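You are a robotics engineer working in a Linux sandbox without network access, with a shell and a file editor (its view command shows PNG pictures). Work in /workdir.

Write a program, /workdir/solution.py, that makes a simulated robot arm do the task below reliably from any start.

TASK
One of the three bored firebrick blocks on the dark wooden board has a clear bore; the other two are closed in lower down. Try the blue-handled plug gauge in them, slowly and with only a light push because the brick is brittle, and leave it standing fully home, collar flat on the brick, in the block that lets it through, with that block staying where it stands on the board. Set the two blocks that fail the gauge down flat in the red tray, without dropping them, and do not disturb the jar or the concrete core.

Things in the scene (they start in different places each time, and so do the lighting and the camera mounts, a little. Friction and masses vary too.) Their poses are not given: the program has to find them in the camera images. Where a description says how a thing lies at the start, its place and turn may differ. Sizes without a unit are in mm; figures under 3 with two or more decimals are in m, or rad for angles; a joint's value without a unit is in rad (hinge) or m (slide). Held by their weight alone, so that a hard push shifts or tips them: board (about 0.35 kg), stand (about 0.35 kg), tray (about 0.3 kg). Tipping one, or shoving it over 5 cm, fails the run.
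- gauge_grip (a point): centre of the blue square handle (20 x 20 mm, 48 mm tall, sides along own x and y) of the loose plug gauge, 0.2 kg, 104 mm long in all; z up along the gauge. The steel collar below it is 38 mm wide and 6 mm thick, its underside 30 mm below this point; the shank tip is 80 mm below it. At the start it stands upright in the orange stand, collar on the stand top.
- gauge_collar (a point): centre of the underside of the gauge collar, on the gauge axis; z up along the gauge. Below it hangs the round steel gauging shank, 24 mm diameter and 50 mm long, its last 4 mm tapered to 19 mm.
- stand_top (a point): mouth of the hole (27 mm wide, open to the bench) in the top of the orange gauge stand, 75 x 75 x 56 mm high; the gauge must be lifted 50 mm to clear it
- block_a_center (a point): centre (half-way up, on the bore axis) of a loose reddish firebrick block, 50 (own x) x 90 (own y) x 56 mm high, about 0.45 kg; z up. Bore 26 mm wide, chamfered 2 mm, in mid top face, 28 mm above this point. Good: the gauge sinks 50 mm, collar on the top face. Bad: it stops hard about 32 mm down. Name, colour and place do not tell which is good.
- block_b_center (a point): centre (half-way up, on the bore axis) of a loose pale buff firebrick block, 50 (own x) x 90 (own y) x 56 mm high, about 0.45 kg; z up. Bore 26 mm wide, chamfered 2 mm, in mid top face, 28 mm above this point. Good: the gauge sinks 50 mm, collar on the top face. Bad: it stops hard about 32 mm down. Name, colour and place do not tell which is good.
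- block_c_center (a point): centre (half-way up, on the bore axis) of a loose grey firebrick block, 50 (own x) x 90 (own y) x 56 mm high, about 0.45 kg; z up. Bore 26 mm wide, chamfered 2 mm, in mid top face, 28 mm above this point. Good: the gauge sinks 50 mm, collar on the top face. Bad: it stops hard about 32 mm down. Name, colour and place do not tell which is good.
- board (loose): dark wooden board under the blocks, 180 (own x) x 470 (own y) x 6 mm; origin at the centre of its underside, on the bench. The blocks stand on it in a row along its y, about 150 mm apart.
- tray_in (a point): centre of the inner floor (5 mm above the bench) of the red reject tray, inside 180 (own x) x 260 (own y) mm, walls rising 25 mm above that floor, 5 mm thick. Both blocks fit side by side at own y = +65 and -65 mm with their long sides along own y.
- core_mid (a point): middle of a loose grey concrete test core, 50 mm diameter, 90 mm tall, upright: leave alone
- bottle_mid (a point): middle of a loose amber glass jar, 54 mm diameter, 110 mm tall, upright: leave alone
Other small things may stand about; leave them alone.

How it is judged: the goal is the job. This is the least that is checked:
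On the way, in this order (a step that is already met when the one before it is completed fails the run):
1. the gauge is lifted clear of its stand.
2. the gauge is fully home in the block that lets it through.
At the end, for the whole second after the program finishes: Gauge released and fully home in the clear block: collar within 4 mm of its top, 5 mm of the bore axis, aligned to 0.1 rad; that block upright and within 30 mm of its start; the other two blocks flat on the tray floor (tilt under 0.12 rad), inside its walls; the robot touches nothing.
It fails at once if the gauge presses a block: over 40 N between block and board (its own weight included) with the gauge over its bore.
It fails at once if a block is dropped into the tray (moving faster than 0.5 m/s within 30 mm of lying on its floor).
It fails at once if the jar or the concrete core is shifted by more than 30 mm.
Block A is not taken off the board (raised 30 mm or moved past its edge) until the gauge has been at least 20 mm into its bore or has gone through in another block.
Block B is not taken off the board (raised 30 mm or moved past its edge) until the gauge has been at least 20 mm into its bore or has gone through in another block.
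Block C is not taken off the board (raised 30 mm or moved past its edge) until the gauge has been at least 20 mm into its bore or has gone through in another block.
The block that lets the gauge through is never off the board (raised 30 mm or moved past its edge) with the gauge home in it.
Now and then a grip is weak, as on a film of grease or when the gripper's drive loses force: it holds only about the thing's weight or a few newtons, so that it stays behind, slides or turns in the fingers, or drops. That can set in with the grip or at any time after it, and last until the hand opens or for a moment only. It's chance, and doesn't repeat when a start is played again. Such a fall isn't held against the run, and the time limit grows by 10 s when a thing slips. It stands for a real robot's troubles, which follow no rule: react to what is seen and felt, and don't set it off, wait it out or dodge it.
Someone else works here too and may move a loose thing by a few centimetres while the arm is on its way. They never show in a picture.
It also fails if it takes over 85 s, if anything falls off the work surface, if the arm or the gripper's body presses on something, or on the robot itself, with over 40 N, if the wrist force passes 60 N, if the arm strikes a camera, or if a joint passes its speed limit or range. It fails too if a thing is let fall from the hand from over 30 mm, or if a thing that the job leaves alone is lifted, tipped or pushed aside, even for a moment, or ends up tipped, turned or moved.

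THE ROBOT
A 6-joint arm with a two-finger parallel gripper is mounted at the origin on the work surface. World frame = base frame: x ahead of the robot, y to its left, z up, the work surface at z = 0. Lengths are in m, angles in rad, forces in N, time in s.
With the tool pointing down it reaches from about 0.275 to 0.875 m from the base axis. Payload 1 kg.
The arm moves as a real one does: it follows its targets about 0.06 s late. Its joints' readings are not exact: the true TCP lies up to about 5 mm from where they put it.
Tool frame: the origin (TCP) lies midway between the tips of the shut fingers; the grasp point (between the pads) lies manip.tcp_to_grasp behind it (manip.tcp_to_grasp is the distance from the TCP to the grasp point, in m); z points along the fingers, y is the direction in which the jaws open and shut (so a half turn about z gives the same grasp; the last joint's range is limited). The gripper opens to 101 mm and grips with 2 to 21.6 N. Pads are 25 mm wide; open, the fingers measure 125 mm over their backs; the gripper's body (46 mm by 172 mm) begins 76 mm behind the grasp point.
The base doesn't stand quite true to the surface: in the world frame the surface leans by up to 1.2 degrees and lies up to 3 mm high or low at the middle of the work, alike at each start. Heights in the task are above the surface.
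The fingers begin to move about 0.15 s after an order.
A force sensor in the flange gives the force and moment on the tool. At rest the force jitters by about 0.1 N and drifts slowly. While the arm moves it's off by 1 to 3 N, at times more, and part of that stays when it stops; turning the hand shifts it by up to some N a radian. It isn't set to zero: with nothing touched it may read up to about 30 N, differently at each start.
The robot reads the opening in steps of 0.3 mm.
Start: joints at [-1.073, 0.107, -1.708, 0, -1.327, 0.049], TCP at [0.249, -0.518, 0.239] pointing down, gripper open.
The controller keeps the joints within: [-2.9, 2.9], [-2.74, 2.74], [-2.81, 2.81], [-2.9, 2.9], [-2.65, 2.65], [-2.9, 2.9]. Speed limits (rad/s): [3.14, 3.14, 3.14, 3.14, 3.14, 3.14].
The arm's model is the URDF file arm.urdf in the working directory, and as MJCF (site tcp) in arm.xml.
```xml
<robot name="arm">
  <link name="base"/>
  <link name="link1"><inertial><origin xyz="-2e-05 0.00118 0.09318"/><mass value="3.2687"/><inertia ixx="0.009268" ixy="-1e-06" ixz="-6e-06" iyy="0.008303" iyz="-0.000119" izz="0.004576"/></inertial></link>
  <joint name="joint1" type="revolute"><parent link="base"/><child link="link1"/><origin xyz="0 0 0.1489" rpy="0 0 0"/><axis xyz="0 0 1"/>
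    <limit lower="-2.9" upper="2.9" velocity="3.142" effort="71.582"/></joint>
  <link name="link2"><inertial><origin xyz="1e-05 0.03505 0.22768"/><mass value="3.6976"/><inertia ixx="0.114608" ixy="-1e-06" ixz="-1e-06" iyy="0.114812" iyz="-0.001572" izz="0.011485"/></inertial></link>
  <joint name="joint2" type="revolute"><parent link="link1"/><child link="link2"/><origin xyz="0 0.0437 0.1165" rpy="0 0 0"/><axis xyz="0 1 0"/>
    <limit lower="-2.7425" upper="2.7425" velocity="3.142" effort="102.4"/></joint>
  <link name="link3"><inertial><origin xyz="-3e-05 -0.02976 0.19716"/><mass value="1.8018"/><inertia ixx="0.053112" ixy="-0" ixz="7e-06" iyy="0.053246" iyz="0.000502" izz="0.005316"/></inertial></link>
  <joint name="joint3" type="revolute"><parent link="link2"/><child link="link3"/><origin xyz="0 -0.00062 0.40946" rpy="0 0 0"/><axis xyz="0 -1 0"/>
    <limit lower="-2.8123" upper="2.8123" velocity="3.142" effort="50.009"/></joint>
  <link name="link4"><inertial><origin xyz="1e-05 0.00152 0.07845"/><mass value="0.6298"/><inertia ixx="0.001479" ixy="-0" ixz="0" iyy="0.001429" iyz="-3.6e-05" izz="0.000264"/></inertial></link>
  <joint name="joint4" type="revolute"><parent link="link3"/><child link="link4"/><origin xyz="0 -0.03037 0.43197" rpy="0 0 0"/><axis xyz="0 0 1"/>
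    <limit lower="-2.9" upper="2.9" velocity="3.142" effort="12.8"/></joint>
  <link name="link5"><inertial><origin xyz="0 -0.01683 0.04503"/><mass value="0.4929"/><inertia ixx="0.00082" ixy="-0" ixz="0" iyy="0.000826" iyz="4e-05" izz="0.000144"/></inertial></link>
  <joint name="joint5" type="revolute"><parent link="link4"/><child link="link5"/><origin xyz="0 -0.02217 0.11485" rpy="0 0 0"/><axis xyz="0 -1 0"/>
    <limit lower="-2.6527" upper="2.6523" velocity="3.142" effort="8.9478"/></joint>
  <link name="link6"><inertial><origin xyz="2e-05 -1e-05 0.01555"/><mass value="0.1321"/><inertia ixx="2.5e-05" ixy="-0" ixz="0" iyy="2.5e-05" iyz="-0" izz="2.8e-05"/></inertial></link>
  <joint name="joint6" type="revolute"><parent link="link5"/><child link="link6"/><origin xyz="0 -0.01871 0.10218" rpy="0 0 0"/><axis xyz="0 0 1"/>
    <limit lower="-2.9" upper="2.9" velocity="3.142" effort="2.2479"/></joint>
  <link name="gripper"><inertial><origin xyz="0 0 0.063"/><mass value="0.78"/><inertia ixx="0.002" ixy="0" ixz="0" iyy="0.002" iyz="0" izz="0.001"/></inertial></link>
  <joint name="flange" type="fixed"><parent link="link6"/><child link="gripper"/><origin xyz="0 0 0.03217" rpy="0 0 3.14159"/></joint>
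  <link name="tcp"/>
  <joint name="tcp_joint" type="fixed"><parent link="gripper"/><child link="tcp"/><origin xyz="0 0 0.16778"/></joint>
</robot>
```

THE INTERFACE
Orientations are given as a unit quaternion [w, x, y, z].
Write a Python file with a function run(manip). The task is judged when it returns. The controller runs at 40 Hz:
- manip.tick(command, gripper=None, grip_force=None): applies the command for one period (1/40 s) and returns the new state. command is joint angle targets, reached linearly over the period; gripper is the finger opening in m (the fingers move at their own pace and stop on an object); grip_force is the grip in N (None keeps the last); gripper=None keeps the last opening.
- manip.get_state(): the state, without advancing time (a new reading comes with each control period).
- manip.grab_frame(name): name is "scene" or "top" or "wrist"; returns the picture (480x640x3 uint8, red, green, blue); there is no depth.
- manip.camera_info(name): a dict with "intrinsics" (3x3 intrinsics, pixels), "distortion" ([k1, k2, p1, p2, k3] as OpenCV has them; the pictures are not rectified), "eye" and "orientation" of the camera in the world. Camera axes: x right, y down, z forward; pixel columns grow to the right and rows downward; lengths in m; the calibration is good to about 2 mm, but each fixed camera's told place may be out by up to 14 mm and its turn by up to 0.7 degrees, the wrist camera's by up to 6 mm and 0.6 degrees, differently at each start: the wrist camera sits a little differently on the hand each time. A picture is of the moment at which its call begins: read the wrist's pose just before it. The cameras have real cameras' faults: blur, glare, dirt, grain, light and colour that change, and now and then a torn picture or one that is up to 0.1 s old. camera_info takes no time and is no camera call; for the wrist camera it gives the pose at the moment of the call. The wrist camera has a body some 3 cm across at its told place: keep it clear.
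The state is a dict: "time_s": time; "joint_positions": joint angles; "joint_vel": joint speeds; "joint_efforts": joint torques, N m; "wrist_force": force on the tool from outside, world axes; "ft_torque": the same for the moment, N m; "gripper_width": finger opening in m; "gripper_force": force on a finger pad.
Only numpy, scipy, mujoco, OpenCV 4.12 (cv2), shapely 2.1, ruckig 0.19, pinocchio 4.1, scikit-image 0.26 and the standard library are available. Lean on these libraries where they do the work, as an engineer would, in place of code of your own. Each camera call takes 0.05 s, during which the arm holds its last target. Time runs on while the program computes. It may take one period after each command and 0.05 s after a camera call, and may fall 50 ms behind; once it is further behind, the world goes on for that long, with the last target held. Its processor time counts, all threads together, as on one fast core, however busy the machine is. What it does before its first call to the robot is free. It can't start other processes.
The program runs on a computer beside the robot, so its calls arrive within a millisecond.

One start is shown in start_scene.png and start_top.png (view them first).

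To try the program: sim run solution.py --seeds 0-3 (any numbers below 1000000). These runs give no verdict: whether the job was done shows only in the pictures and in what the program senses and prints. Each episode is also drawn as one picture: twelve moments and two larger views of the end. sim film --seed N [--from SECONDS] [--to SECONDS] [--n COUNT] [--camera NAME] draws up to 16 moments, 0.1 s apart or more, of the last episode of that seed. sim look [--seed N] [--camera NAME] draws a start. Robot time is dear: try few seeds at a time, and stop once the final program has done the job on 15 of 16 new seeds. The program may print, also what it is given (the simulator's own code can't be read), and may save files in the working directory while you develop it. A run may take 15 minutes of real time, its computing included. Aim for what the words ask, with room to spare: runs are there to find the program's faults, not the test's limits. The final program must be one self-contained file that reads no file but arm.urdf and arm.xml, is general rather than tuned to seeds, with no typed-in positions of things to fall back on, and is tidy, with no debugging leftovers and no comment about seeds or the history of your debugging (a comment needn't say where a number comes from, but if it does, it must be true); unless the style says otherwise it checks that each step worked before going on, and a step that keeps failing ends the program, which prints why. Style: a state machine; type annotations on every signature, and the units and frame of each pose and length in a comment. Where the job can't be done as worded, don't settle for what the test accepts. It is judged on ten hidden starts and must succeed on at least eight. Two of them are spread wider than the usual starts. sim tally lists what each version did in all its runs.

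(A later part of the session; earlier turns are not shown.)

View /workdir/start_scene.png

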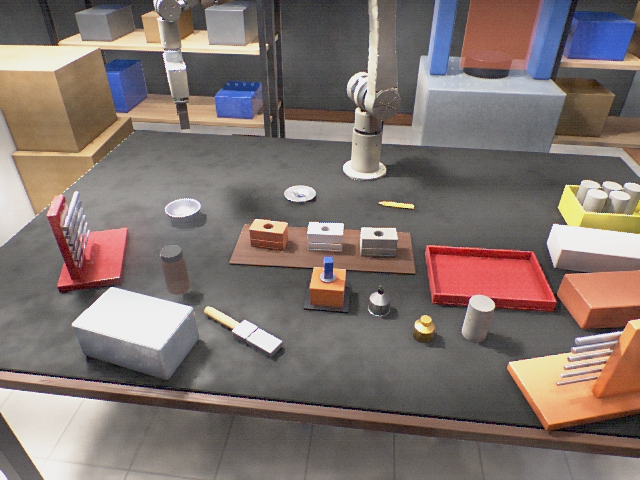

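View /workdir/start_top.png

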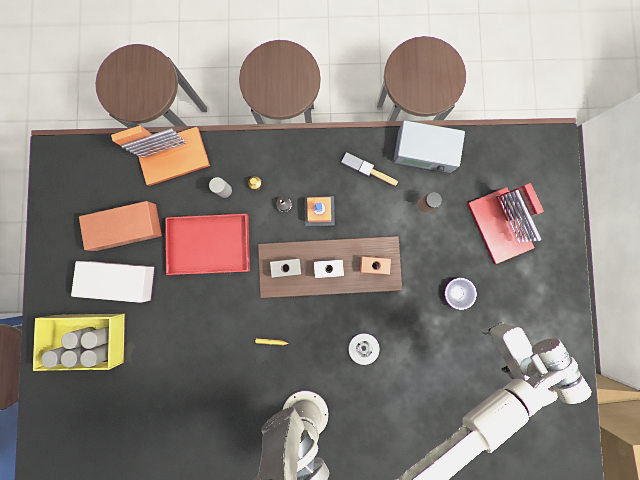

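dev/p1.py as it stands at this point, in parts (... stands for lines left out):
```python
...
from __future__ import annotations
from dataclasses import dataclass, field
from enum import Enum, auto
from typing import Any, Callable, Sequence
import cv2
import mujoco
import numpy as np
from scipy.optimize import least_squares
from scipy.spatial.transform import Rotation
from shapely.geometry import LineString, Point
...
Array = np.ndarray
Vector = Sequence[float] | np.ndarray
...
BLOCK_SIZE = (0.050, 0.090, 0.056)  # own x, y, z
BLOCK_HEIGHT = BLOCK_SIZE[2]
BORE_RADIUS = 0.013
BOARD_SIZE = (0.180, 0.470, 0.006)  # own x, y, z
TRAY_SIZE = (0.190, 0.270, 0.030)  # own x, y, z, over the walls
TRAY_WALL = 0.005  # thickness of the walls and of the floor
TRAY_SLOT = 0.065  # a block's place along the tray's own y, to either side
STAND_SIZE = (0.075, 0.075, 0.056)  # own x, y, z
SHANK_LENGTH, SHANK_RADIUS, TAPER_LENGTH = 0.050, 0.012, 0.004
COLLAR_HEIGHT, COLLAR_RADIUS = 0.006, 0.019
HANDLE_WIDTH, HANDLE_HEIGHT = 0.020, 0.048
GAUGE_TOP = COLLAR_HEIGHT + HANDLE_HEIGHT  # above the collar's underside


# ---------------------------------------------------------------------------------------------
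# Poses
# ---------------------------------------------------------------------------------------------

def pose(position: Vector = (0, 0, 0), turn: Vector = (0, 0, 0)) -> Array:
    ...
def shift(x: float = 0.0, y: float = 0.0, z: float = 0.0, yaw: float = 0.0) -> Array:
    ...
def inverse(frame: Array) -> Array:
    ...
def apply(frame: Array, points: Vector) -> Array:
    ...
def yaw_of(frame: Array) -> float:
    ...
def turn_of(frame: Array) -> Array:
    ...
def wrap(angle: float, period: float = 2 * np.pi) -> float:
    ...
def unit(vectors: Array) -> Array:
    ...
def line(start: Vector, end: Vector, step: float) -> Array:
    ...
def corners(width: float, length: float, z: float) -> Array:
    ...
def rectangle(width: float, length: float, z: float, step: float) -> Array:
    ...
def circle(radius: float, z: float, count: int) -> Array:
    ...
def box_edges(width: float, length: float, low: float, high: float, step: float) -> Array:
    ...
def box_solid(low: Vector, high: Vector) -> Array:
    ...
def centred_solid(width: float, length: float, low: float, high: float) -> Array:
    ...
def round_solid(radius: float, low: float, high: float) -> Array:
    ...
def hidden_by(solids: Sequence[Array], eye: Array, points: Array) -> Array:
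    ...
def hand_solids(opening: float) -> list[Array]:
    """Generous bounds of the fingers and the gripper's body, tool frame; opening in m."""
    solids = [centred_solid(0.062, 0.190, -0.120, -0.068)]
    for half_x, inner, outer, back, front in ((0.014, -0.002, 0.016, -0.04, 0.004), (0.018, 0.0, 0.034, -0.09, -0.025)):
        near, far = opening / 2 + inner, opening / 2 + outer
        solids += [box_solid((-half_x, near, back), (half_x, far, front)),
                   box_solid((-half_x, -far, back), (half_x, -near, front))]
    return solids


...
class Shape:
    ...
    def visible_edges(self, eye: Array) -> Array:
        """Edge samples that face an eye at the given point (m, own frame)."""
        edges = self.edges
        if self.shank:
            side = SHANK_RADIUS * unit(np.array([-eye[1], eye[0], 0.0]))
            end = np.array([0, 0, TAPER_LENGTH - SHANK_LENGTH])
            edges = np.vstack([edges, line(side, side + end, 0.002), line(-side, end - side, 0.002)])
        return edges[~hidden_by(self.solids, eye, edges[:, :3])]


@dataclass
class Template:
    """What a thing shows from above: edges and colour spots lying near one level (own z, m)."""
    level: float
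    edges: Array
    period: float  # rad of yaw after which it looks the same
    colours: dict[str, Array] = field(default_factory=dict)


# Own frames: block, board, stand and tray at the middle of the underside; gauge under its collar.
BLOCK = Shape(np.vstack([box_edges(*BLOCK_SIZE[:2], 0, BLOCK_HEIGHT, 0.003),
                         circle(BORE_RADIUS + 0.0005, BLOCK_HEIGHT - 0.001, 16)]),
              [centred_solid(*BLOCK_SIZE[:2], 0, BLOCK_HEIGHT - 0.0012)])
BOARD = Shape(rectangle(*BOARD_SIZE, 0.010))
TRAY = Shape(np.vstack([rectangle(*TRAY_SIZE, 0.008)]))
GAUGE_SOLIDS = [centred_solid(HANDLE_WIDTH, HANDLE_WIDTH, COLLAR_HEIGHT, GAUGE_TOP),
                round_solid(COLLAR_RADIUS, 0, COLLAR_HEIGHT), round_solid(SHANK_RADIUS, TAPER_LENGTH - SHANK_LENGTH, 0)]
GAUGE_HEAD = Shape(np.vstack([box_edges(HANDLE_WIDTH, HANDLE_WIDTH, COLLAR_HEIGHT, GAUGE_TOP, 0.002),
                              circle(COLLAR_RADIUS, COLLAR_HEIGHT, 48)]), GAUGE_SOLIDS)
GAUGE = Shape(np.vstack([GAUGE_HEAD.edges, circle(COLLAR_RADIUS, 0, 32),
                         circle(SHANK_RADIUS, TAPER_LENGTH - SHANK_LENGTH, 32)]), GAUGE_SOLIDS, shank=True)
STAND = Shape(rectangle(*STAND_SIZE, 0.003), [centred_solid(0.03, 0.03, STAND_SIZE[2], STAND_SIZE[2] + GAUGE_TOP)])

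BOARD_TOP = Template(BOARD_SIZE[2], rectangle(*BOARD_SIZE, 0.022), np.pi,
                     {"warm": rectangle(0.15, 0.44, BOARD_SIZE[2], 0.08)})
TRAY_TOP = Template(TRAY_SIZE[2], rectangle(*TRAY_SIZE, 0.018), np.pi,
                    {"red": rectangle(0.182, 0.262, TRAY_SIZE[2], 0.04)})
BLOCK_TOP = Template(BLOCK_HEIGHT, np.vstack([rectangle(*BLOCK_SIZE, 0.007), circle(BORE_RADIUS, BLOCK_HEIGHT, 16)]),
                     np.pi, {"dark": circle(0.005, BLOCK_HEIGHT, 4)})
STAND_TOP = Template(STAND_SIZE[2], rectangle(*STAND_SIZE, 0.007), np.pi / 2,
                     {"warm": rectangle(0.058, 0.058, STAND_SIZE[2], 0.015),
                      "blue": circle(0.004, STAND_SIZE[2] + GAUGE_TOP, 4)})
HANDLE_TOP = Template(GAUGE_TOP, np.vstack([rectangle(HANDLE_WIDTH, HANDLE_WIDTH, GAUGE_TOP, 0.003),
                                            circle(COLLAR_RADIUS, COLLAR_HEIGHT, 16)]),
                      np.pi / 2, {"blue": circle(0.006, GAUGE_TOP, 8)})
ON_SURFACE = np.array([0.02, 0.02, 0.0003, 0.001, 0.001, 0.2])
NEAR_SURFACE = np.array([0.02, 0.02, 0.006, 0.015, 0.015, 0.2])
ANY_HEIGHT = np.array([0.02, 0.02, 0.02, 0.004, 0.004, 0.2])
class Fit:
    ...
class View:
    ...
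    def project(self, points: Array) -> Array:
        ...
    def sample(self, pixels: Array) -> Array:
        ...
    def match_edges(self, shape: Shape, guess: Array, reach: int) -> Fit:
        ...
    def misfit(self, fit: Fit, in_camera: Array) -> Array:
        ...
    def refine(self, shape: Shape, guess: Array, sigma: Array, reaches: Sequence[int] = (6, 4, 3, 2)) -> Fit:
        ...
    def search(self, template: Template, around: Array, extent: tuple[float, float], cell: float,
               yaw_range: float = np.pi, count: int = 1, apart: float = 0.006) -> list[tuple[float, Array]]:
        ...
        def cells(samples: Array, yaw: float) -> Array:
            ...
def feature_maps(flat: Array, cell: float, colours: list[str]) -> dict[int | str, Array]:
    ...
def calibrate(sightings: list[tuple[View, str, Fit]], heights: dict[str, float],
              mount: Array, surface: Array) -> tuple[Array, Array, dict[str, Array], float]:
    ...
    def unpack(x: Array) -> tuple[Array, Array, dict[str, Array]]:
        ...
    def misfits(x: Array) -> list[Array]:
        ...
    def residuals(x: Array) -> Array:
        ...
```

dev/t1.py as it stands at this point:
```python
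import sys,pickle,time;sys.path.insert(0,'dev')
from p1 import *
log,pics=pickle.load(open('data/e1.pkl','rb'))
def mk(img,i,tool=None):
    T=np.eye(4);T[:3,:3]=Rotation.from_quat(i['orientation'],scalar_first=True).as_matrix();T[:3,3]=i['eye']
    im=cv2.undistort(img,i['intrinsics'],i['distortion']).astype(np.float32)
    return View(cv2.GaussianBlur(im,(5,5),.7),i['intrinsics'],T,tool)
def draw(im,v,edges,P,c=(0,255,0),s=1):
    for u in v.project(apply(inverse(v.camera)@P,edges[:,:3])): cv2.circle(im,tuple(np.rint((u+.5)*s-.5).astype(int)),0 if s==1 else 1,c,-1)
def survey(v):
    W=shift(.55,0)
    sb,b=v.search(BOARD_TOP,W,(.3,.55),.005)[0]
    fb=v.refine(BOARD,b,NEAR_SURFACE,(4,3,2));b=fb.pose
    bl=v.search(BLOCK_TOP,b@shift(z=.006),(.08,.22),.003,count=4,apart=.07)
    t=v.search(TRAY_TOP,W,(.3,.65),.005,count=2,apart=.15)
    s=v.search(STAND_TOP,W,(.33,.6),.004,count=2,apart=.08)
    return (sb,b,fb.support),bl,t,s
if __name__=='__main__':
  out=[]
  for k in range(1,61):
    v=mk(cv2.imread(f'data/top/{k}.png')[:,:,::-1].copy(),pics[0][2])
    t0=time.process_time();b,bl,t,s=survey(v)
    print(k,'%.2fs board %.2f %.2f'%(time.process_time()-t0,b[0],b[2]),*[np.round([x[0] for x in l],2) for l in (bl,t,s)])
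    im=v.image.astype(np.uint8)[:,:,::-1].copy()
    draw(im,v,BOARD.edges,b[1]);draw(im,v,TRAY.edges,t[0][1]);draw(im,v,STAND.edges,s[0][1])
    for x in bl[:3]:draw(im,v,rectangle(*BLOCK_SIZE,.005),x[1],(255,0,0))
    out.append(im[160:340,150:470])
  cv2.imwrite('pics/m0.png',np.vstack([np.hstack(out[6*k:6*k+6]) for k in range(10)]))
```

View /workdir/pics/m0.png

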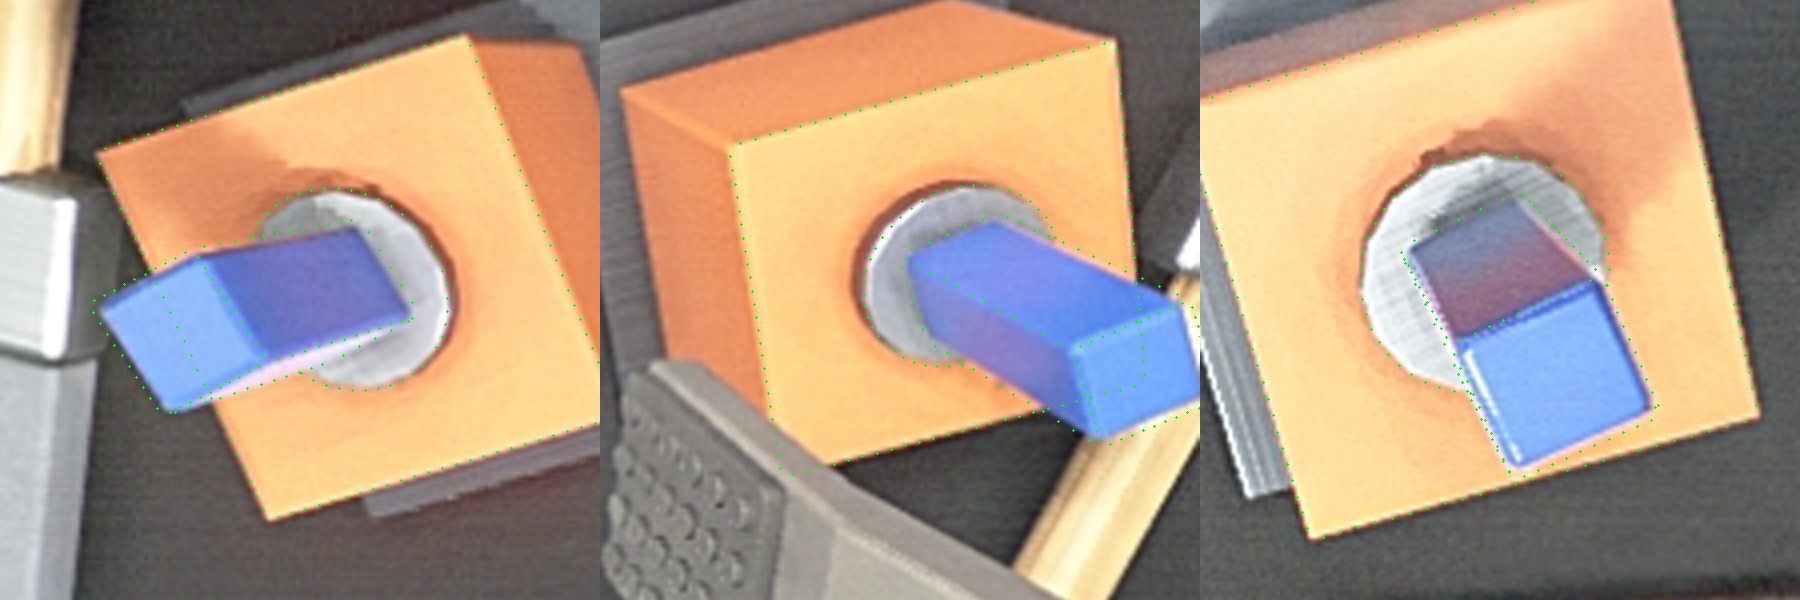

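```bash
cd /workdir; cat > dev/p2.py <<'E'


# ---------------------------------------------------------------------------------------------
# Arm
# ---------------------------------------------------------------------------------------------

PERIOD = 0.025  # s
JOINT_SPEED = 2.2  # rad/s, planned peak
JOINT_MARGIN = 0.06  # rad, kept from the ends of the ranges
ACCELERATION = 1.5  # m/s^2, planned peak
GRIP_FORCE = 21.0  # N
OPEN = 0.100  # m


class Fault(Exception):
    """A step did not work; the message says how."""


class Arm:
    """Straight-line moves, the gripper and the force sensor."""

    def __init__(self, manip: Any) -> None:
        self.manip = manip
        self.model = mujoco.MjModel.from_xml_path("arm.xml")
        self.data = mujoco.MjData(self.model)
        self.state = manip.get_state()
        self.joints = np.array(self.state["joint_positions"])  # last command, rad
        self.target = self.forward(self.joints)  # last commanded tool pose
        self.forces = [np.array(self.state["wrist_force"])]  # latest readings, N, world axes

    @property
    def tool(self) -> Array:
        """Measured tool pose."""
        return self.forward(self.state["joint_positions"])

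    @property
    def opening(self) -> float:
        return float(self.state["gripper_width"])

    def force(self, samples: int = 1) -> Array:
        """Mean of the latest wrist force readings: N, world axes, with the sensor's offset."""
        return np.mean(self.forces[-samples:], axis=0)

    def forward(self, joints: Array) -> Array:
        self.data.qpos[:] = joints
        mujoco.mj_kinematics(self.model, self.data)
        tool = np.eye(4)
        tool[:3, :3], tool[:3, 3] = self.data.site("tcp").xmat.reshape(3, 3), self.data.site("tcp").xpos
        return tool

    def solve(self, goal: Array, joints: Array) -> Array:
        """Joint angles (rad) for a tool pose, near the given ones."""
        jacobian = np.zeros((6, 6))
        for _ in range(20):
            tool = self.forward(joints)
            error = np.r_[goal[:3, 3] - tool[:3, 3], turn_of(goal @ inverse(tool))]
            if np.abs(error).max() < 1e-5:
                if np.all(np.abs(joints) < self.model.jnt_range[:, 1] - JOINT_MARGIN):
                    return joints
                break
            mujoco.mj_comPos(self.model, self.data)
            mujoco.mj_jacSite(self.model, self.data, jacobian[:3], jacobian[3:], self.data.site("tcp").id)
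            joints = joints + jacobian.T @ np.linalg.solve(jacobian @ jacobian.T + 1e-5 * np.eye(6), error)
        raise Fault("a pose is out of the arm's reach")

    def plan(self, goal: Array, start: Array, joints: Array) -> Array:
        """Joint angles (rad) at even steps along the straight line between two tool poses."""
        knots = [joints]
        for share in np.linspace(0.1, 1, 10):
            knots.append(self.solve(between(start, goal, share), knots[-1]))
        return np.array(knots)

    def easiest(self, goals: Sequence[Array]) -> Array:
        """The tool pose, of several, that takes the least joint travel and wrist wind-up."""
        options = []
        for goal in goals:
            try:
                end = self.plan(goal, self.target, self.joints)[-1]
            except Fault:
                continue
            options.append((np.abs(end - self.joints).sum() + 0.3 * abs(end[5]) + 10 * max(0, abs(end[5]) - 2.5), goal))
        if not options:
            raise Fault("no way to reach a thing")
        return min(options, key=lambda option: option[0])[1]

    def tick(self, target: Array | None = None, opening: float | None = None) -> None:
        """One control period towards a tool pose, or holding still."""
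        if target is not None:
            self.joints, self.target = self.solve(target, self.joints), target
        self.state = self.manip.tick(self.joints, opening, GRIP_FORCE)
        self.forces = self.forces[-20:] + [np.array(self.state["wrist_force"])]

    def wait(self, seconds: float) -> None:
        for _ in range(round(seconds / PERIOD)):
            self.tick()

    def move(self, goal: Array, speed: float = 0.5, stop: Callable[[], bool] | None = None) -> bool:
        """Move the tool straight to a pose at a peak speed (m/s); False if `stop` ended it early."""
        start = self.target
        distance = float(np.linalg.norm(goal[:3, 3] - start[:3, 3]))
        sweep = 10 * float(np.abs(np.diff(self.plan(goal, start, self.joints), axis=0)).max())
        duration = max(1.875 * distance / speed, 1.875 * sweep / JOINT_SPEED,
                       np.sqrt(5.8 * distance / ACCELERATION), np.sqrt(0.7 * sweep), 0.1)
        for phase in np.linspace(0, 1, int(duration / PERIOD) + 2)[1:]:
            self.tick(between(start, goal, phase ** 3 * (10 - 15 * phase + 6 * phase ** 2)))
            if stop is not None and stop():
                return False
        return True

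    def grip(self, opening: float) -> float:
        """Send the fingers to an opening (m), wait for them to stop and return where they did."""
        self.tick(opening=opening)
        self.wait(0.2)
        history = [self.opening]
        while len(history) < 60 and (len(history) < 5 or abs(history[-1] - history[-4]) > 0.0007):
            self.tick()
            history.append(self.opening)
        return self.opening


def between(start: Array, goal: Array, share: float) -> Array:
    result = start @ pose(turn=share * turn_of(inverse(start) @ goal))
    result[:3, 3] = start[:3, 3] + share * (goal[:3, 3] - start[:3, 3])
    return result


class Cameras:
    """Takes clean, undistorted pictures and keeps the wrist camera's mount."""

    def __init__(self, arm: Arm) -> None:
        self.arm = arm
        self.manip = arm.manip
        self.mount = inverse(arm.tool) @ self.told_pose("wrist")  # tool frame
        self.lens_maps: dict[str, tuple[Array, Array]] = {}

    def told_pose(self, name: str) -> Array:
        info = self.manip.camera_info(name)
        return pose(info["eye"], Rotation.from_quat(np.roll(info["orientation"], -1)).as_rotvec())

    def view(self, name: str = "wrist") -> View:
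        """The median of three pictures, taken at rest: it drops a torn or late one and some grain."""
        self.arm.wait(0.2)
        tool = self.arm.tool
        a, b, c = (self.manip.grab_frame(name) for _ in range(3))
        median = np.maximum(np.minimum(a, b), np.minimum(np.maximum(a, b), c))
        info = self.manip.camera_info(name)
        intrinsics = np.array(info["intrinsics"])
        if name not in self.lens_maps:
            self.lens_maps[name] = cv2.initUndistortRectifyMap(intrinsics, np.array(info["distortion"]), None, intrinsics,
                                                               median.shape[1::-1], cv2.CV_16SC2)
        image = cv2.remap(median, *self.lens_maps[name], cv2.INTER_LINEAR, borderMode=cv2.BORDER_REPLICATE)
        image = cv2.GaussianBlur(image.astype(np.float32), (5, 5), 0.7)
        if name != "wrist":
            return View(image, intrinsics, self.told_pose(name))
        return View(image, intrinsics, tool @ self.mount, tool, hand_solids(self.arm.opening))
E
python3 - <<'E'
s=open('dev/p1.py').read()
s=s.replace("centred_solid(0.062, 0.190, -0.120, -0.068)","centred_solid(0.054, 0.190, -0.120, -0.080)")
s=s.replace("box_edges(HANDLE_WIDTH, HANDLE_WIDTH, COLLAR_HEIGHT, GAUGE_TOP, 0.002)","box_edges(HANDLE_FACE, HANDLE_FACE, COLLAR_HEIGHT, GAUGE_TOP - 0.0003, 0.002)")
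s=s.replace("centred_solid(HANDLE_WIDTH, HANDLE_WIDTH, COLLAR_HEIGHT, GAUGE_TOP)","centred_solid(HANDLE_FACE, HANDLE_FACE, COLLAR_HEIGHT, GAUGE_TOP)")
s=s.replace("GAUGE_TOP = ","HANDLE_FACE = 0.0193  # width as seen, the edges being rounded\nGAUGE_TOP = ")
open('dev/p1.py','w').write(s)
E
cat dev/p1.py dev/p2.py > dev/e2.py; cat >> dev/e2.py <<'E'
import pickle
DOWN=pose(turn=(np.pi,0,0))
def run(manip):
    arm=Arm(manip);cam=Cameras(arm);V=[];L=[]
    def view(n='wrist'):
        v=cam.view(n);V.append(v);return v
    v=view('top');W=shift(.55,0)
    b=v.search(BOARD_TOP,W,(.3,.55),.005)[0][1]
    bl=sorted([m[1] for m in v.search(BLOCK_TOP,b@shift(z=.006),(.08,.22),.003,count=3,apart=.07)],key=lambda p:p[1,3])
    st=v.search(STAND_TOP,W,(.33,.6),.004)[0][1]
    th={f'b{i}':bl[i] for i in range(3)};th['s']=st;S=[]
    for P,names in ((bl[1]@shift(z=.2),['b0','b1','b2']),(bl[1]@shift(z=.2,yaw=-np.pi/2),['b1']),(st@shift(z=.16,yaw=-np.pi/2),['s'])):
        arm.move(P@DOWN);v=view()
        for n in names:
            sh,tp=(STAND,STAND_TOP) if n=='s' else (BLOCK,BLOCK_TOP)
            f=v.refine(sh,v.search(tp,th[n],(.05,.05),.0015,.35)[0][1],NEAR_SURFACE);S.append((v,n,f));print(n,f.support)
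    m0=cam.mount
    cam.mount,sf,th,e=calibrate(S,{n:0 if n=='s' else .006 for n in th},cam.mount,shift(.5));print(e,(cam.mount-m0)[:3,3],sf[2,3],np.degrees(turn_of(sf)))
    v.camera=v.tool@cam.mount
    g=v.refine(GAUGE_HEAD,v.search(HANDLE_TOP,th['s']@shift(z=.056),(.005,.005),.0008)[0][1],ON_SURFACE);print(g.support,(inverse(th['s'])@g.pose)[:3,3])
    G=arm.easiest([g.pose@shift(z=.014,yaw=k*np.pi/2)@DOWN for k in range(4)])
    arm.tick(opening=.05)
    arm.move(G@shift(z=-.06));arm.move(G,.12);view();arm.wait(.1);f0=arm.force(4);print(arm.grip(0),arm.force(3)-f0,arm.state['gripper_force']);view()
    H=inverse(G)@g.pose
    arm.move(G@shift(z=-.075),.15);view();print('w',arm.force(4)-f0)
    for i in range(3):
        R=th[f'b{i}']@shift(z=.056+.05);R=R@shift(yaw=yaw_of(g.pose)-yaw_of(R));T=R@inverse(H)
        arm.move(T@shift(-.025,0,-.025));v=view()
        f=v.refine(BLOCK,v.search(BLOCK_TOP,th[f'b{i}'],(.05,.05),.0015,.35)[0][1],ON_SURFACE);print(f.support,(f.pose-th[f'b{i}'])[:3,3])
        T[:3,3]+=(f.pose-th[f'b{i}'])[:3,3]
        arm.move(T@shift(z=-.006));view();f0=arm.force(4);d=-.006
        def rec():
            L.append(np.r_[i,d*1e3,(inverse(T)@arm.tool)[:3,3]*1e3,arm.force()-f0,arm.state['gripper_force']])
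        while d<.058:
            d+=.015*PERIOD;arm.tick(T@shift(z=d));rec()
            if arm.force()[2]-f0[2]>7:break
        for k in range(8):arm.tick();rec()
        view()
        arm.move(T@shift(z=-.025),.1)
    for k,l in enumerate(L):
        if k%16==0 or l[7]>2.5:print(np.array2string(l,precision=1,suppress_small=True))
    for v in V:v.image=v.image.astype(np.uint8)
    pickle.dump(([vars(v) for v in V],H),open('data/e2.pkl','wb'))
E
sim run dev/e2.py --seeds 2; python3 -c "
import pickle,cv2,numpy as np
V,H=pickle.load(open('data/e2.pkl','rb'))
a=[v['image'][:,:,::-1] for v in V[4:13]]
cv2.imwrite('pics/m0.png',np.vstack([np.hstack(a[3*k:3*k+3]) for k in range(3)]))"
```

View /workdir/pics/m0.png

```text
seed 2: ran (33.98 s, 0.18 s of it while the program computed)
  peaks (forces smoothed over 0.04 s; joint_speed as a share of its limit): {'wrist_N': 8.43, 'joint_speed': 0.69}
  printed:
    b0 0.9125
    b1 0.9657534246575342
    b2 0.9787234042553191
    b1 0.78125
    s 0.99
    0.44706785940883764 [ 0.00316136 -0.0003152  -0.00055484] -0.00031216235577935926 [0.73545332 0.52148243 0.        ]
    0.7983870967741935 [-0.00045842  0.00099004  0.05596874]
    0.020148 [ 0.09789054 -0.10158673  0.51192196] 20.985803604125977
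    w [ 0.30173628 -0.14854526 -1.65511436]
    0.8611111111111112 [5.72994633e-04 6.51617599e-04 2.14803358e-05]
    0.8435374149659864 [2.72012641e-04 6.76237986e-04 7.39804387e-05]
    0.847682119205298 [ 3.53642853e-04  4.94441254e-04 -5.50755396e-05]
    [ 0.  -5.6  0.5 -0.5 -6.2 -0.3 -0.  -1.1 21. ]
    [ 0.   0.4  0.1 -0.3 -0.9 -0.5 -0.5 -0.9 21. ]
    [ 0.   6.4 -0.3  0.   5.4 -0.6  0.  -0.3 21. ]
    [ 0.  12.4 -0.3 -0.1 11.6 -0.6  0.  -0.5 21. ]
    [ 0.  18.4 -0.1 -0.1 17.6  0.   0.4 -0.8 21. ]
    [ 0.  24.4 -0.1 -0.1 23.5 -0.1  0.6 -0.5 21. ]
    [ 0.  30.4 -0.  -0.1 29.6 -0.4  1.1 -0.4 21. ]
    [ 0.  36.   0.2 -0.2 33.4 -1.8  1.4  3.6 21. ]
    [ 0.  36.4  0.2 -0.3 33.5 -2.   1.5  4.5 21. ]
    [ 0.  36.8  0.3 -0.3 33.5 -2.2  1.8  5.2 21. ]
    [ 0.  37.1  0.4 -0.3 33.6 -2.5  1.5  5.6 21. ]
    [ 0.  37.5  0.6 -0.4 33.8 -2.9  1.5  5.8 21. ]
    [ 0.  37.9  0.9 -0.4 34.2 -3.2  1.3  5.8 21. ]
    [ 0.  38.3  1.1 -0.4 34.7 -3.4  1.1  5.7 21. ]
    [ 0.  38.6  1.3 -0.4 35.3 -3.   0.4  5.9 21. ]
    [ 0.  39.   1.4 -0.5 35.9 -3.1  0.7  5.7 21. ]
    [ 0.  39.4  1.3 -0.5 36.5 -2.9  0.6  5.7 21. ]
    [ 0.  39.8  1.2 -0.6 37.1 -2.4  0.7  5.5 21. ]
    [ 0.  40.1  1.2 -0.7 37.6 -2.2  0.3  5.8 21. ]
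    [ 0.  40.5  1.2 -0.7 38.  -2.6  0.5  5.7 21. ]
    [ 0.  40.9  1.2 -0.7 38.5 -2.4  0.4  5.9 21. ]
    [ 0.  41.3  1.2 -0.7 39.  -2.1  0.3  5.9 21. ]
    [ 0.  41.6  1.2 -0.7 39.5 -2.4  0.5  6.  21. ]
    [ 0.  42.   1.1 -0.7 40.  -2.3  0.5  6.1 21. ]
    [ 0.  42.4  1.  -0.7 40.5 -1.9  0.5  5.8 21. ]
    [ 0.  42.8  1.  -0.7 40.8 -2.1  0.2  8.6 23.3]
    [ 0.  42.8  1.1 -0.8 40.7 -2.   0.3  7.5 23.2]
    [ 0.  42.8  1.2 -0.8 40.8 -2.4  0.4  8.1 23.2]
    [ 0.  42.8  1.2 -0.8 40.8 -2.4  0.3  8.6 23.3]
    [ 0.  42.8  1.2 -0.8 40.8 -2.6  0.6  8.6 23.3]
    [ 0.  42.8  1.2 -0.8 40.8 -2.6  0.3  8.6 23.3]
    [ 0.  42.8  1.2 -0.8 40.8 -2.8  0.4  8.4 23.3]
    [ 0.  42.8  1.2 -0.8 40.8 -2.4  0.5  8.5 23.3]
    [ 0.  42.8  1.2 -0.8 40.8 -2.6  0.5  8.7 23.3]
    [ 1.  -3.4  0.1 -0.3 -4.9 -0.9  0.1 -0.3 21.1]
    [ 1.   2.6  0.  -0.2  1.6 -0.8 -0.3 -0.1 21.1]
    [ 1.   8.6  0.  -0.   7.8 -0.6 -0.2 -0.4 21.1]
    [ 1.  14.6  0.  -0.  13.8 -0.3  0.  -0.2 21.1]
    [ 1.  20.6  0.  -0.  19.8 -0.7 -0.3 -0.1 21.1]
    [ 1.  26.6  0.  -0.  25.8 -0.8  0.1 -0.2 21.1]
    [ 1.  32.6  0.  -0.  31.8 -0.7 -0.3  0.4 21.1]
    [ 1.  38.6  0.  -0.  37.8 -0.1 -0.4 -0.2 21.1]
    [ 1.  44.6  0.  -0.  43.8 -0.5 -0.6 -0.3 21.1]
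    [ 1.  50.6  0.  -0.  49.8 -0.5 -0.4 -0.  21.1]
    [ 1.  56.6  0.1  0.  55.8 -1.  -0.3  0.6 21.1]
    [ 2.  -4.5 -0.1 -0.6 -6.1 -0.7 -0.6  0.  21.1]
    [ 2.   1.5 -0.  -0.1  0.5 -0.9 -0.5 -0.1 21.1]
    [ 2.   7.5 -0.  -0.1  6.7 -0.9 -0.4 -0.2 21.1]
    [ 2.  13.5  0.  -0.  12.7  0.  -0.5 -0.3 21.1]
    [ 2.  19.5 -0.  -0.  18.7 -0.5 -0.6 -0.1 21.1]
    [ 2.  25.5  0.  -0.  24.7 -0.8 -0.5  0.1 21.1]
    [ 2.  31.5 -0.  -0.  30.7 -0.9 -0.4 -0.4 21.1]
    [ 2.  37.5 -0.  -0.  36.7 -0.6  0.  -0.2 21.1]
    [ 2.  43.5 -0.1 -0.7 41.2 -1.8 -0.3  3.4 21.1]
    [ 2.  43.9 -0.  -0.7 41.2 -2.  -0.4  4.1 21.1]
    [ 2.  44.3 -0.  -0.8 41.2 -2.1 -0.4  4.7 21.1]
    [ 2.  44.6  0.  -0.8 41.3 -2.4 -0.4  5.6 21.2]
    [ 2.  45.   0.1 -0.8 41.3 -3.1 -0.7  6.4 21.5]
    [ 2.  45.4  0.2 -0.9 41.4 -3.1 -0.9  7.4 22.3]
    [ 2.  45.4  0.3 -0.9 41.5 -3.8 -0.9  8.4 23.1]
    [ 2.  45.4  0.3 -0.9 41.5 -3.9 -1.1  9.1 23.4]
    [ 2.  45.4  0.3 -0.9 41.5 -3.5 -1.   9.1 23.4]
    [ 2.  45.4  0.3 -0.9 41.5 -3.8 -1.3  9.1 23.4]
    [ 2.  45.4  0.3 -0.9 41.5 -3.8 -1.1  9.1 23.4]
    [ 2.  45.4  0.3 -0.9 41.5 -3.9 -1.1  9.2 23.4]
    [ 2.  45.4  0.3 -0.9 41.5 -4.  -1.2  9.3 23.4]
    [ 2.  45.4  0.3 -0.9 41.5 -3.9 -0.9  9.3 23.4]
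seed 2 drawn, picture: /workdir/pics/film_3_2.png
1 run
```

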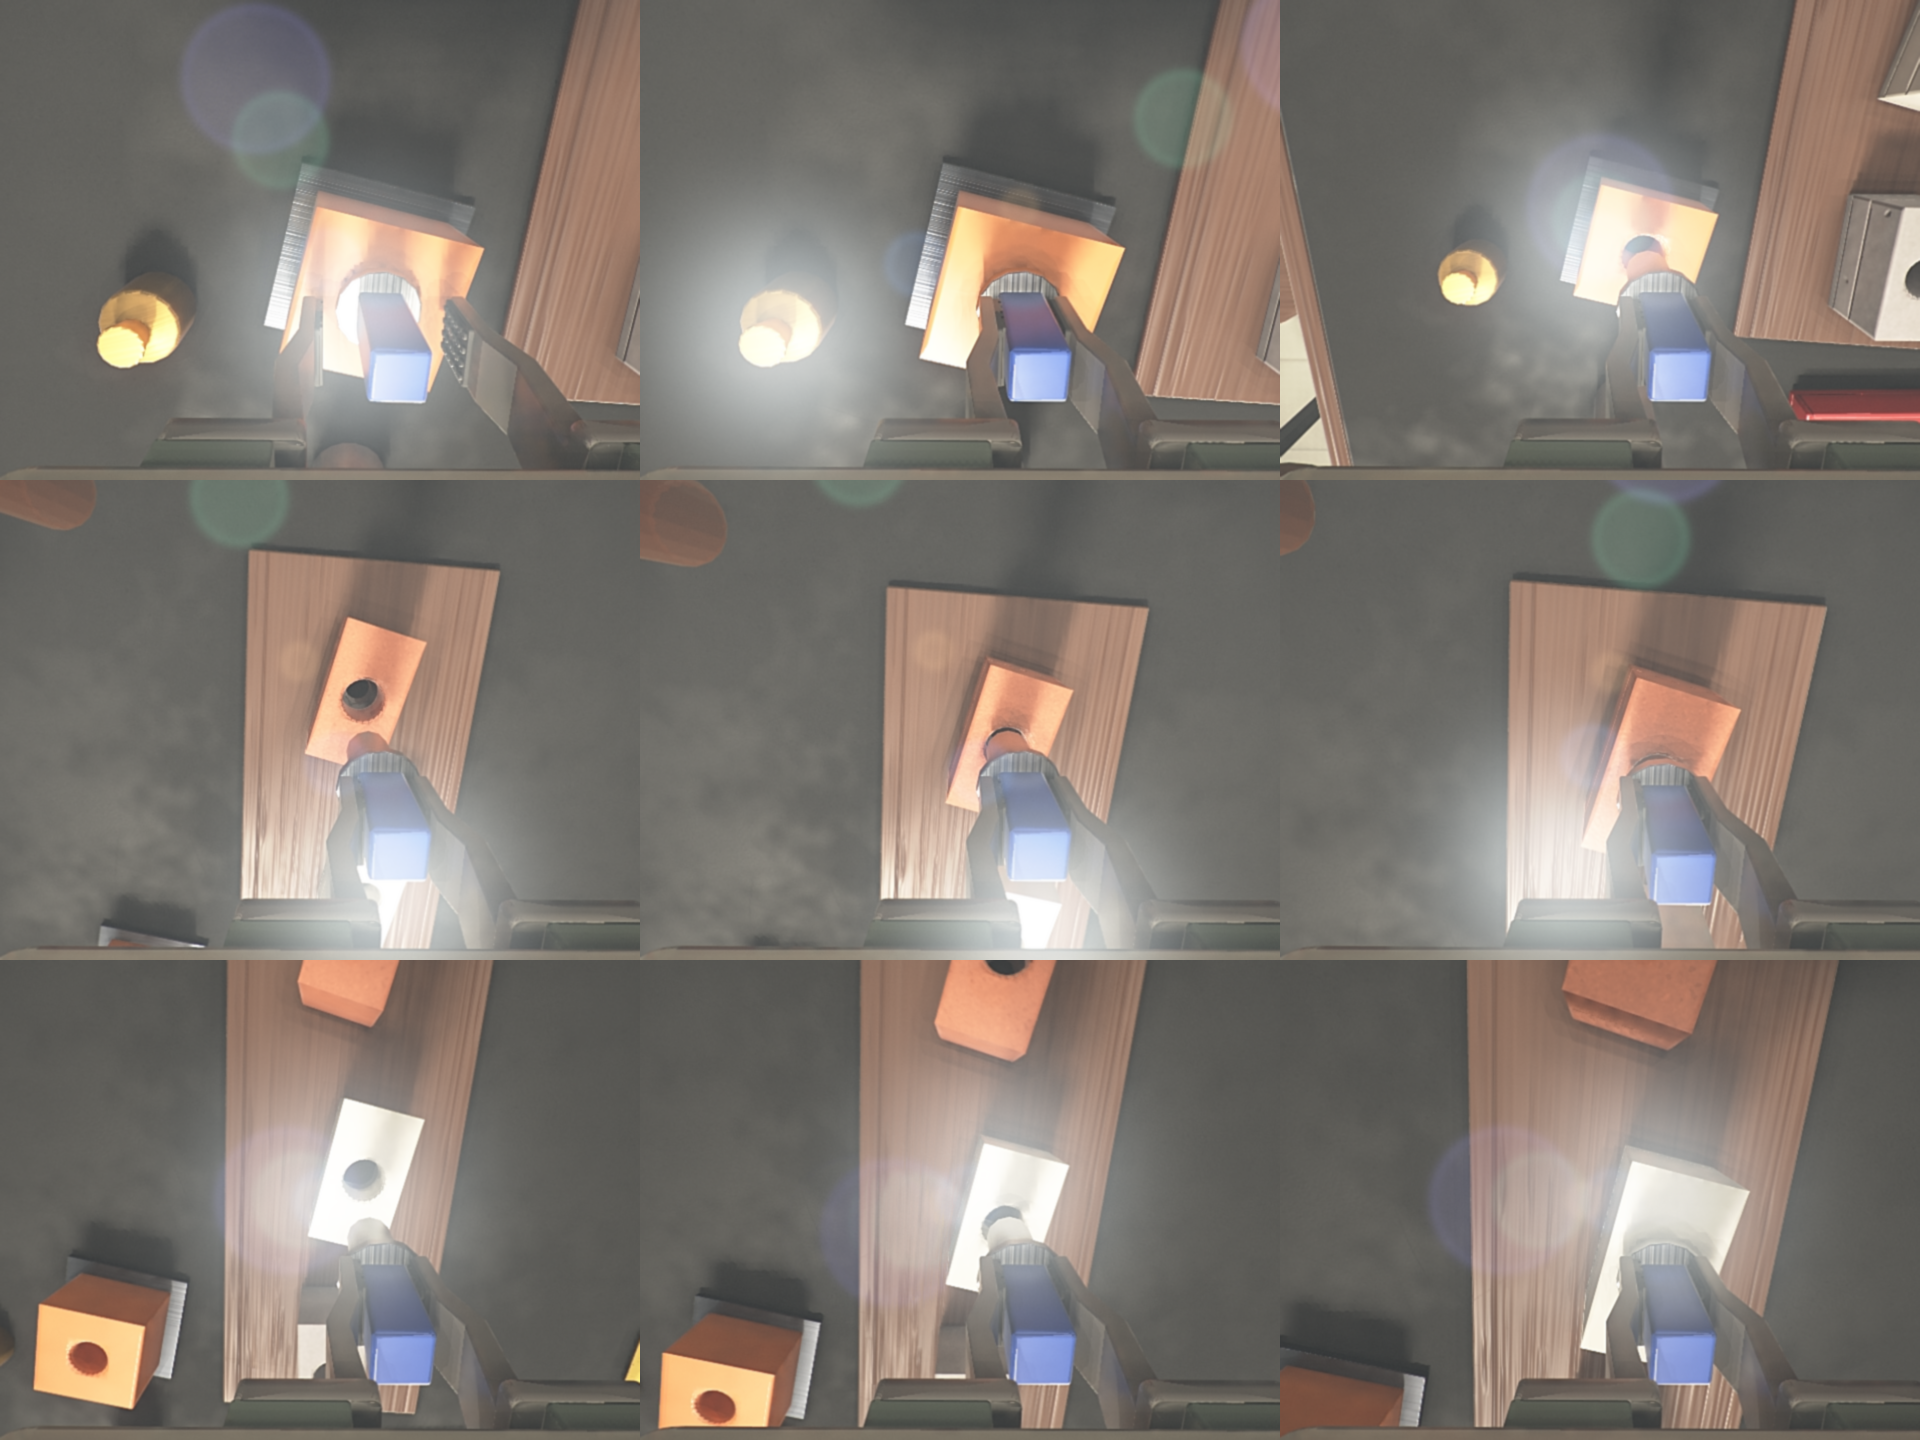

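```bash
cd /workdir; cat > dev/t3.py <<'E'
from t1 import *
V,H=pickle.load(open('data/e2.pkl','rb'));out=[]
k=round(yaw_of(H@pose(turn=(np.pi,0,0)))/(np.pi/2));H=H@shift(yaw=k*np.pi/2);print(H.round(4))
for d in V[4:]:
    d['image']=d['image'].astype(np.float32);d['screens']=[];v=View(**d)
    s=''
    for sh in (GAUGE_HEAD,GAUGE):
        t0=time.process_time()
        fs=[v.refine(sh,v.tool@H@shift(z=z),np.array([.004,.002,.008,.01,.06,.02]),(8,6,4,3,2)) for z in (0,.006)]
        f=max(fs,key=lambda f:f.support)
        D=inverse(v.tool@H)@f.pose
        s+=f"{np.round([f.support for f in fs],2)} {(D[:3,3]*1e3).round(1)} {np.degrees(turn_of(D)).round(1)} tip {(apply(D,[0,0,-.05])*1e3).round(1)} | "
    print(s)
    im=cv2.resize(v.image.astype(np.uint8)[:,:,::-1],None,fx=3,fy=3,interpolation=cv2.INTER_CUBIC)
    draw(im,v,GAUGE.visible_edges(apply(inverse(f.pose),v.camera[:3,3])),f.pose,(0,255,0),3)
    out.append(im[690:1260,960:1380])
cv2.imwrite('pics/m0.png',np.vstack([np.hstack(out[4*k:4*k+4]) for k in range(3)]))
E
python3 dev/t3.py
```

View /workdir/pics/m0.png

```text
[[ 1.    -0.     0.     0.   ]
 [-0.    -1.     0.    -0.   ]
 [-0.    -0.    -1.     0.014]
 [ 0.     0.     0.     1.   ]]
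[0.83 0.84] [-1.2 -0.2 -2.4] [ 0.4 -1.3 -0.3] tip [ -0.    0.2 -52.4] | [0.69 0.69] [-1.1 -0.1 -2.5] [ 0.5 -1.4 -0.3] tip [  0.1   0.3 -52.5] | 
[0.67 0.64] [-1.7 -1.3 -4.8] [ 0.3 -2.2 -0. ] tip [  0.2  -1.  -54.8] | [0.6  0.59] [-1.6 -0.7 -4.3] [ 0.7 -1.9 -0.1] tip [  0.1  -0.  -54.2] | 
[0.65 0.65] [-1.7 -0.8 -4.5] [ 0.6 -1.9 -0.2] tip [ -0.1  -0.3 -54.4] | [0.64 0.65] [-1.5 -0.8 -4. ] [ 0.4 -1.8 -0. ] tip [  0.   -0.5 -54. ] | 
[0.66 0.56] [-1.9 -1.5 -6.9] [ 0.5 -3.  -0.3] tip [  0.6  -1.1 -56.8] | [0.58 0.56] [-0.7 -0.5 -2.1] [-0.1 -0.9 -0.1] tip [  0.2  -0.6 -52.1] | 
[0.61 0.62] [-0.7 -0.7 -2.8] [-0.1 -1.6  0.1] tip [  0.7  -0.8 -52.8] | [0.66 0.6 ] [-0.7 -0.6 -4.1] [ 0.6 -2.9 -0.1] tip [  1.8  -0.1 -54. ] | 
[0.6  0.66] [-3.1 -0.1  7.1] [-0.3  0.2  0. ] tip [ -3.3  -0.4 -42.9] | [0.41 0.59] [-3.2 -0.4  6.6] [-0.6 -0.3 -0. ] tip [ -2.9  -0.9 -43.4] | 
[0.57 0.64] [-2.8 -0.1  6.7] [-0.3 -0.5  0. ] tip [ -2.4  -0.4 -43.3] | [0.4  0.65] [-2.5 -0.3  6.3] [-0.4 -1.4  0.2] tip [ -1.3  -0.6 -43.7] | 
[0.61 0.66] [0.1 0.2 6.2] [ 0.2 -5.2  0.5] tip [  4.6   0.5 -43.6] | [0.65 0.63] [-2.3 -0.2  6.2] [-0.2 -1.6  0.3] tip [ -0.9  -0.4 -43.8] | 
[0.34 0.69] [-2.6 -0.1  6.8] [-0.3 -0.6  0.1] tip [ -2.1  -0.4 -43.2] | [0.29 0.55] [-2.7  0.4  6.9] [ 0.2 -0.5  0.1] tip [ -2.2   0.5 -43.1] | 
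[0.36 0.66] [-3.4 -0.5  5.2] [-0.3 -0.8  0.3] tip [ -2.7  -0.7 -44.8] | [0.41 0.67] [-2.9 -0.5  4.9] [-0.2 -1.7  0.4] tip [ -1.4  -0.6 -45. ] | 
[0.63 0.65] [-0.3  0.2  6.3] [ 0.1 -3.2  0.5] tip [  2.5   0.4 -43.6] | [0.48 0.62] [-2.6 -0.3  5.2] [-0.2 -1.8  0.2] tip [ -1.1  -0.5 -44.7] | 
[0.65 0.61] [0.2 0.5 8.1] [ 0.  -2.4  0.4] tip [  2.3   0.5 -41.9] | [0.42 0.62] [-2.5  0.1  7.4] [-0.1 -0.1  0.2] tip [ -2.4   0.  -42.6] |
```

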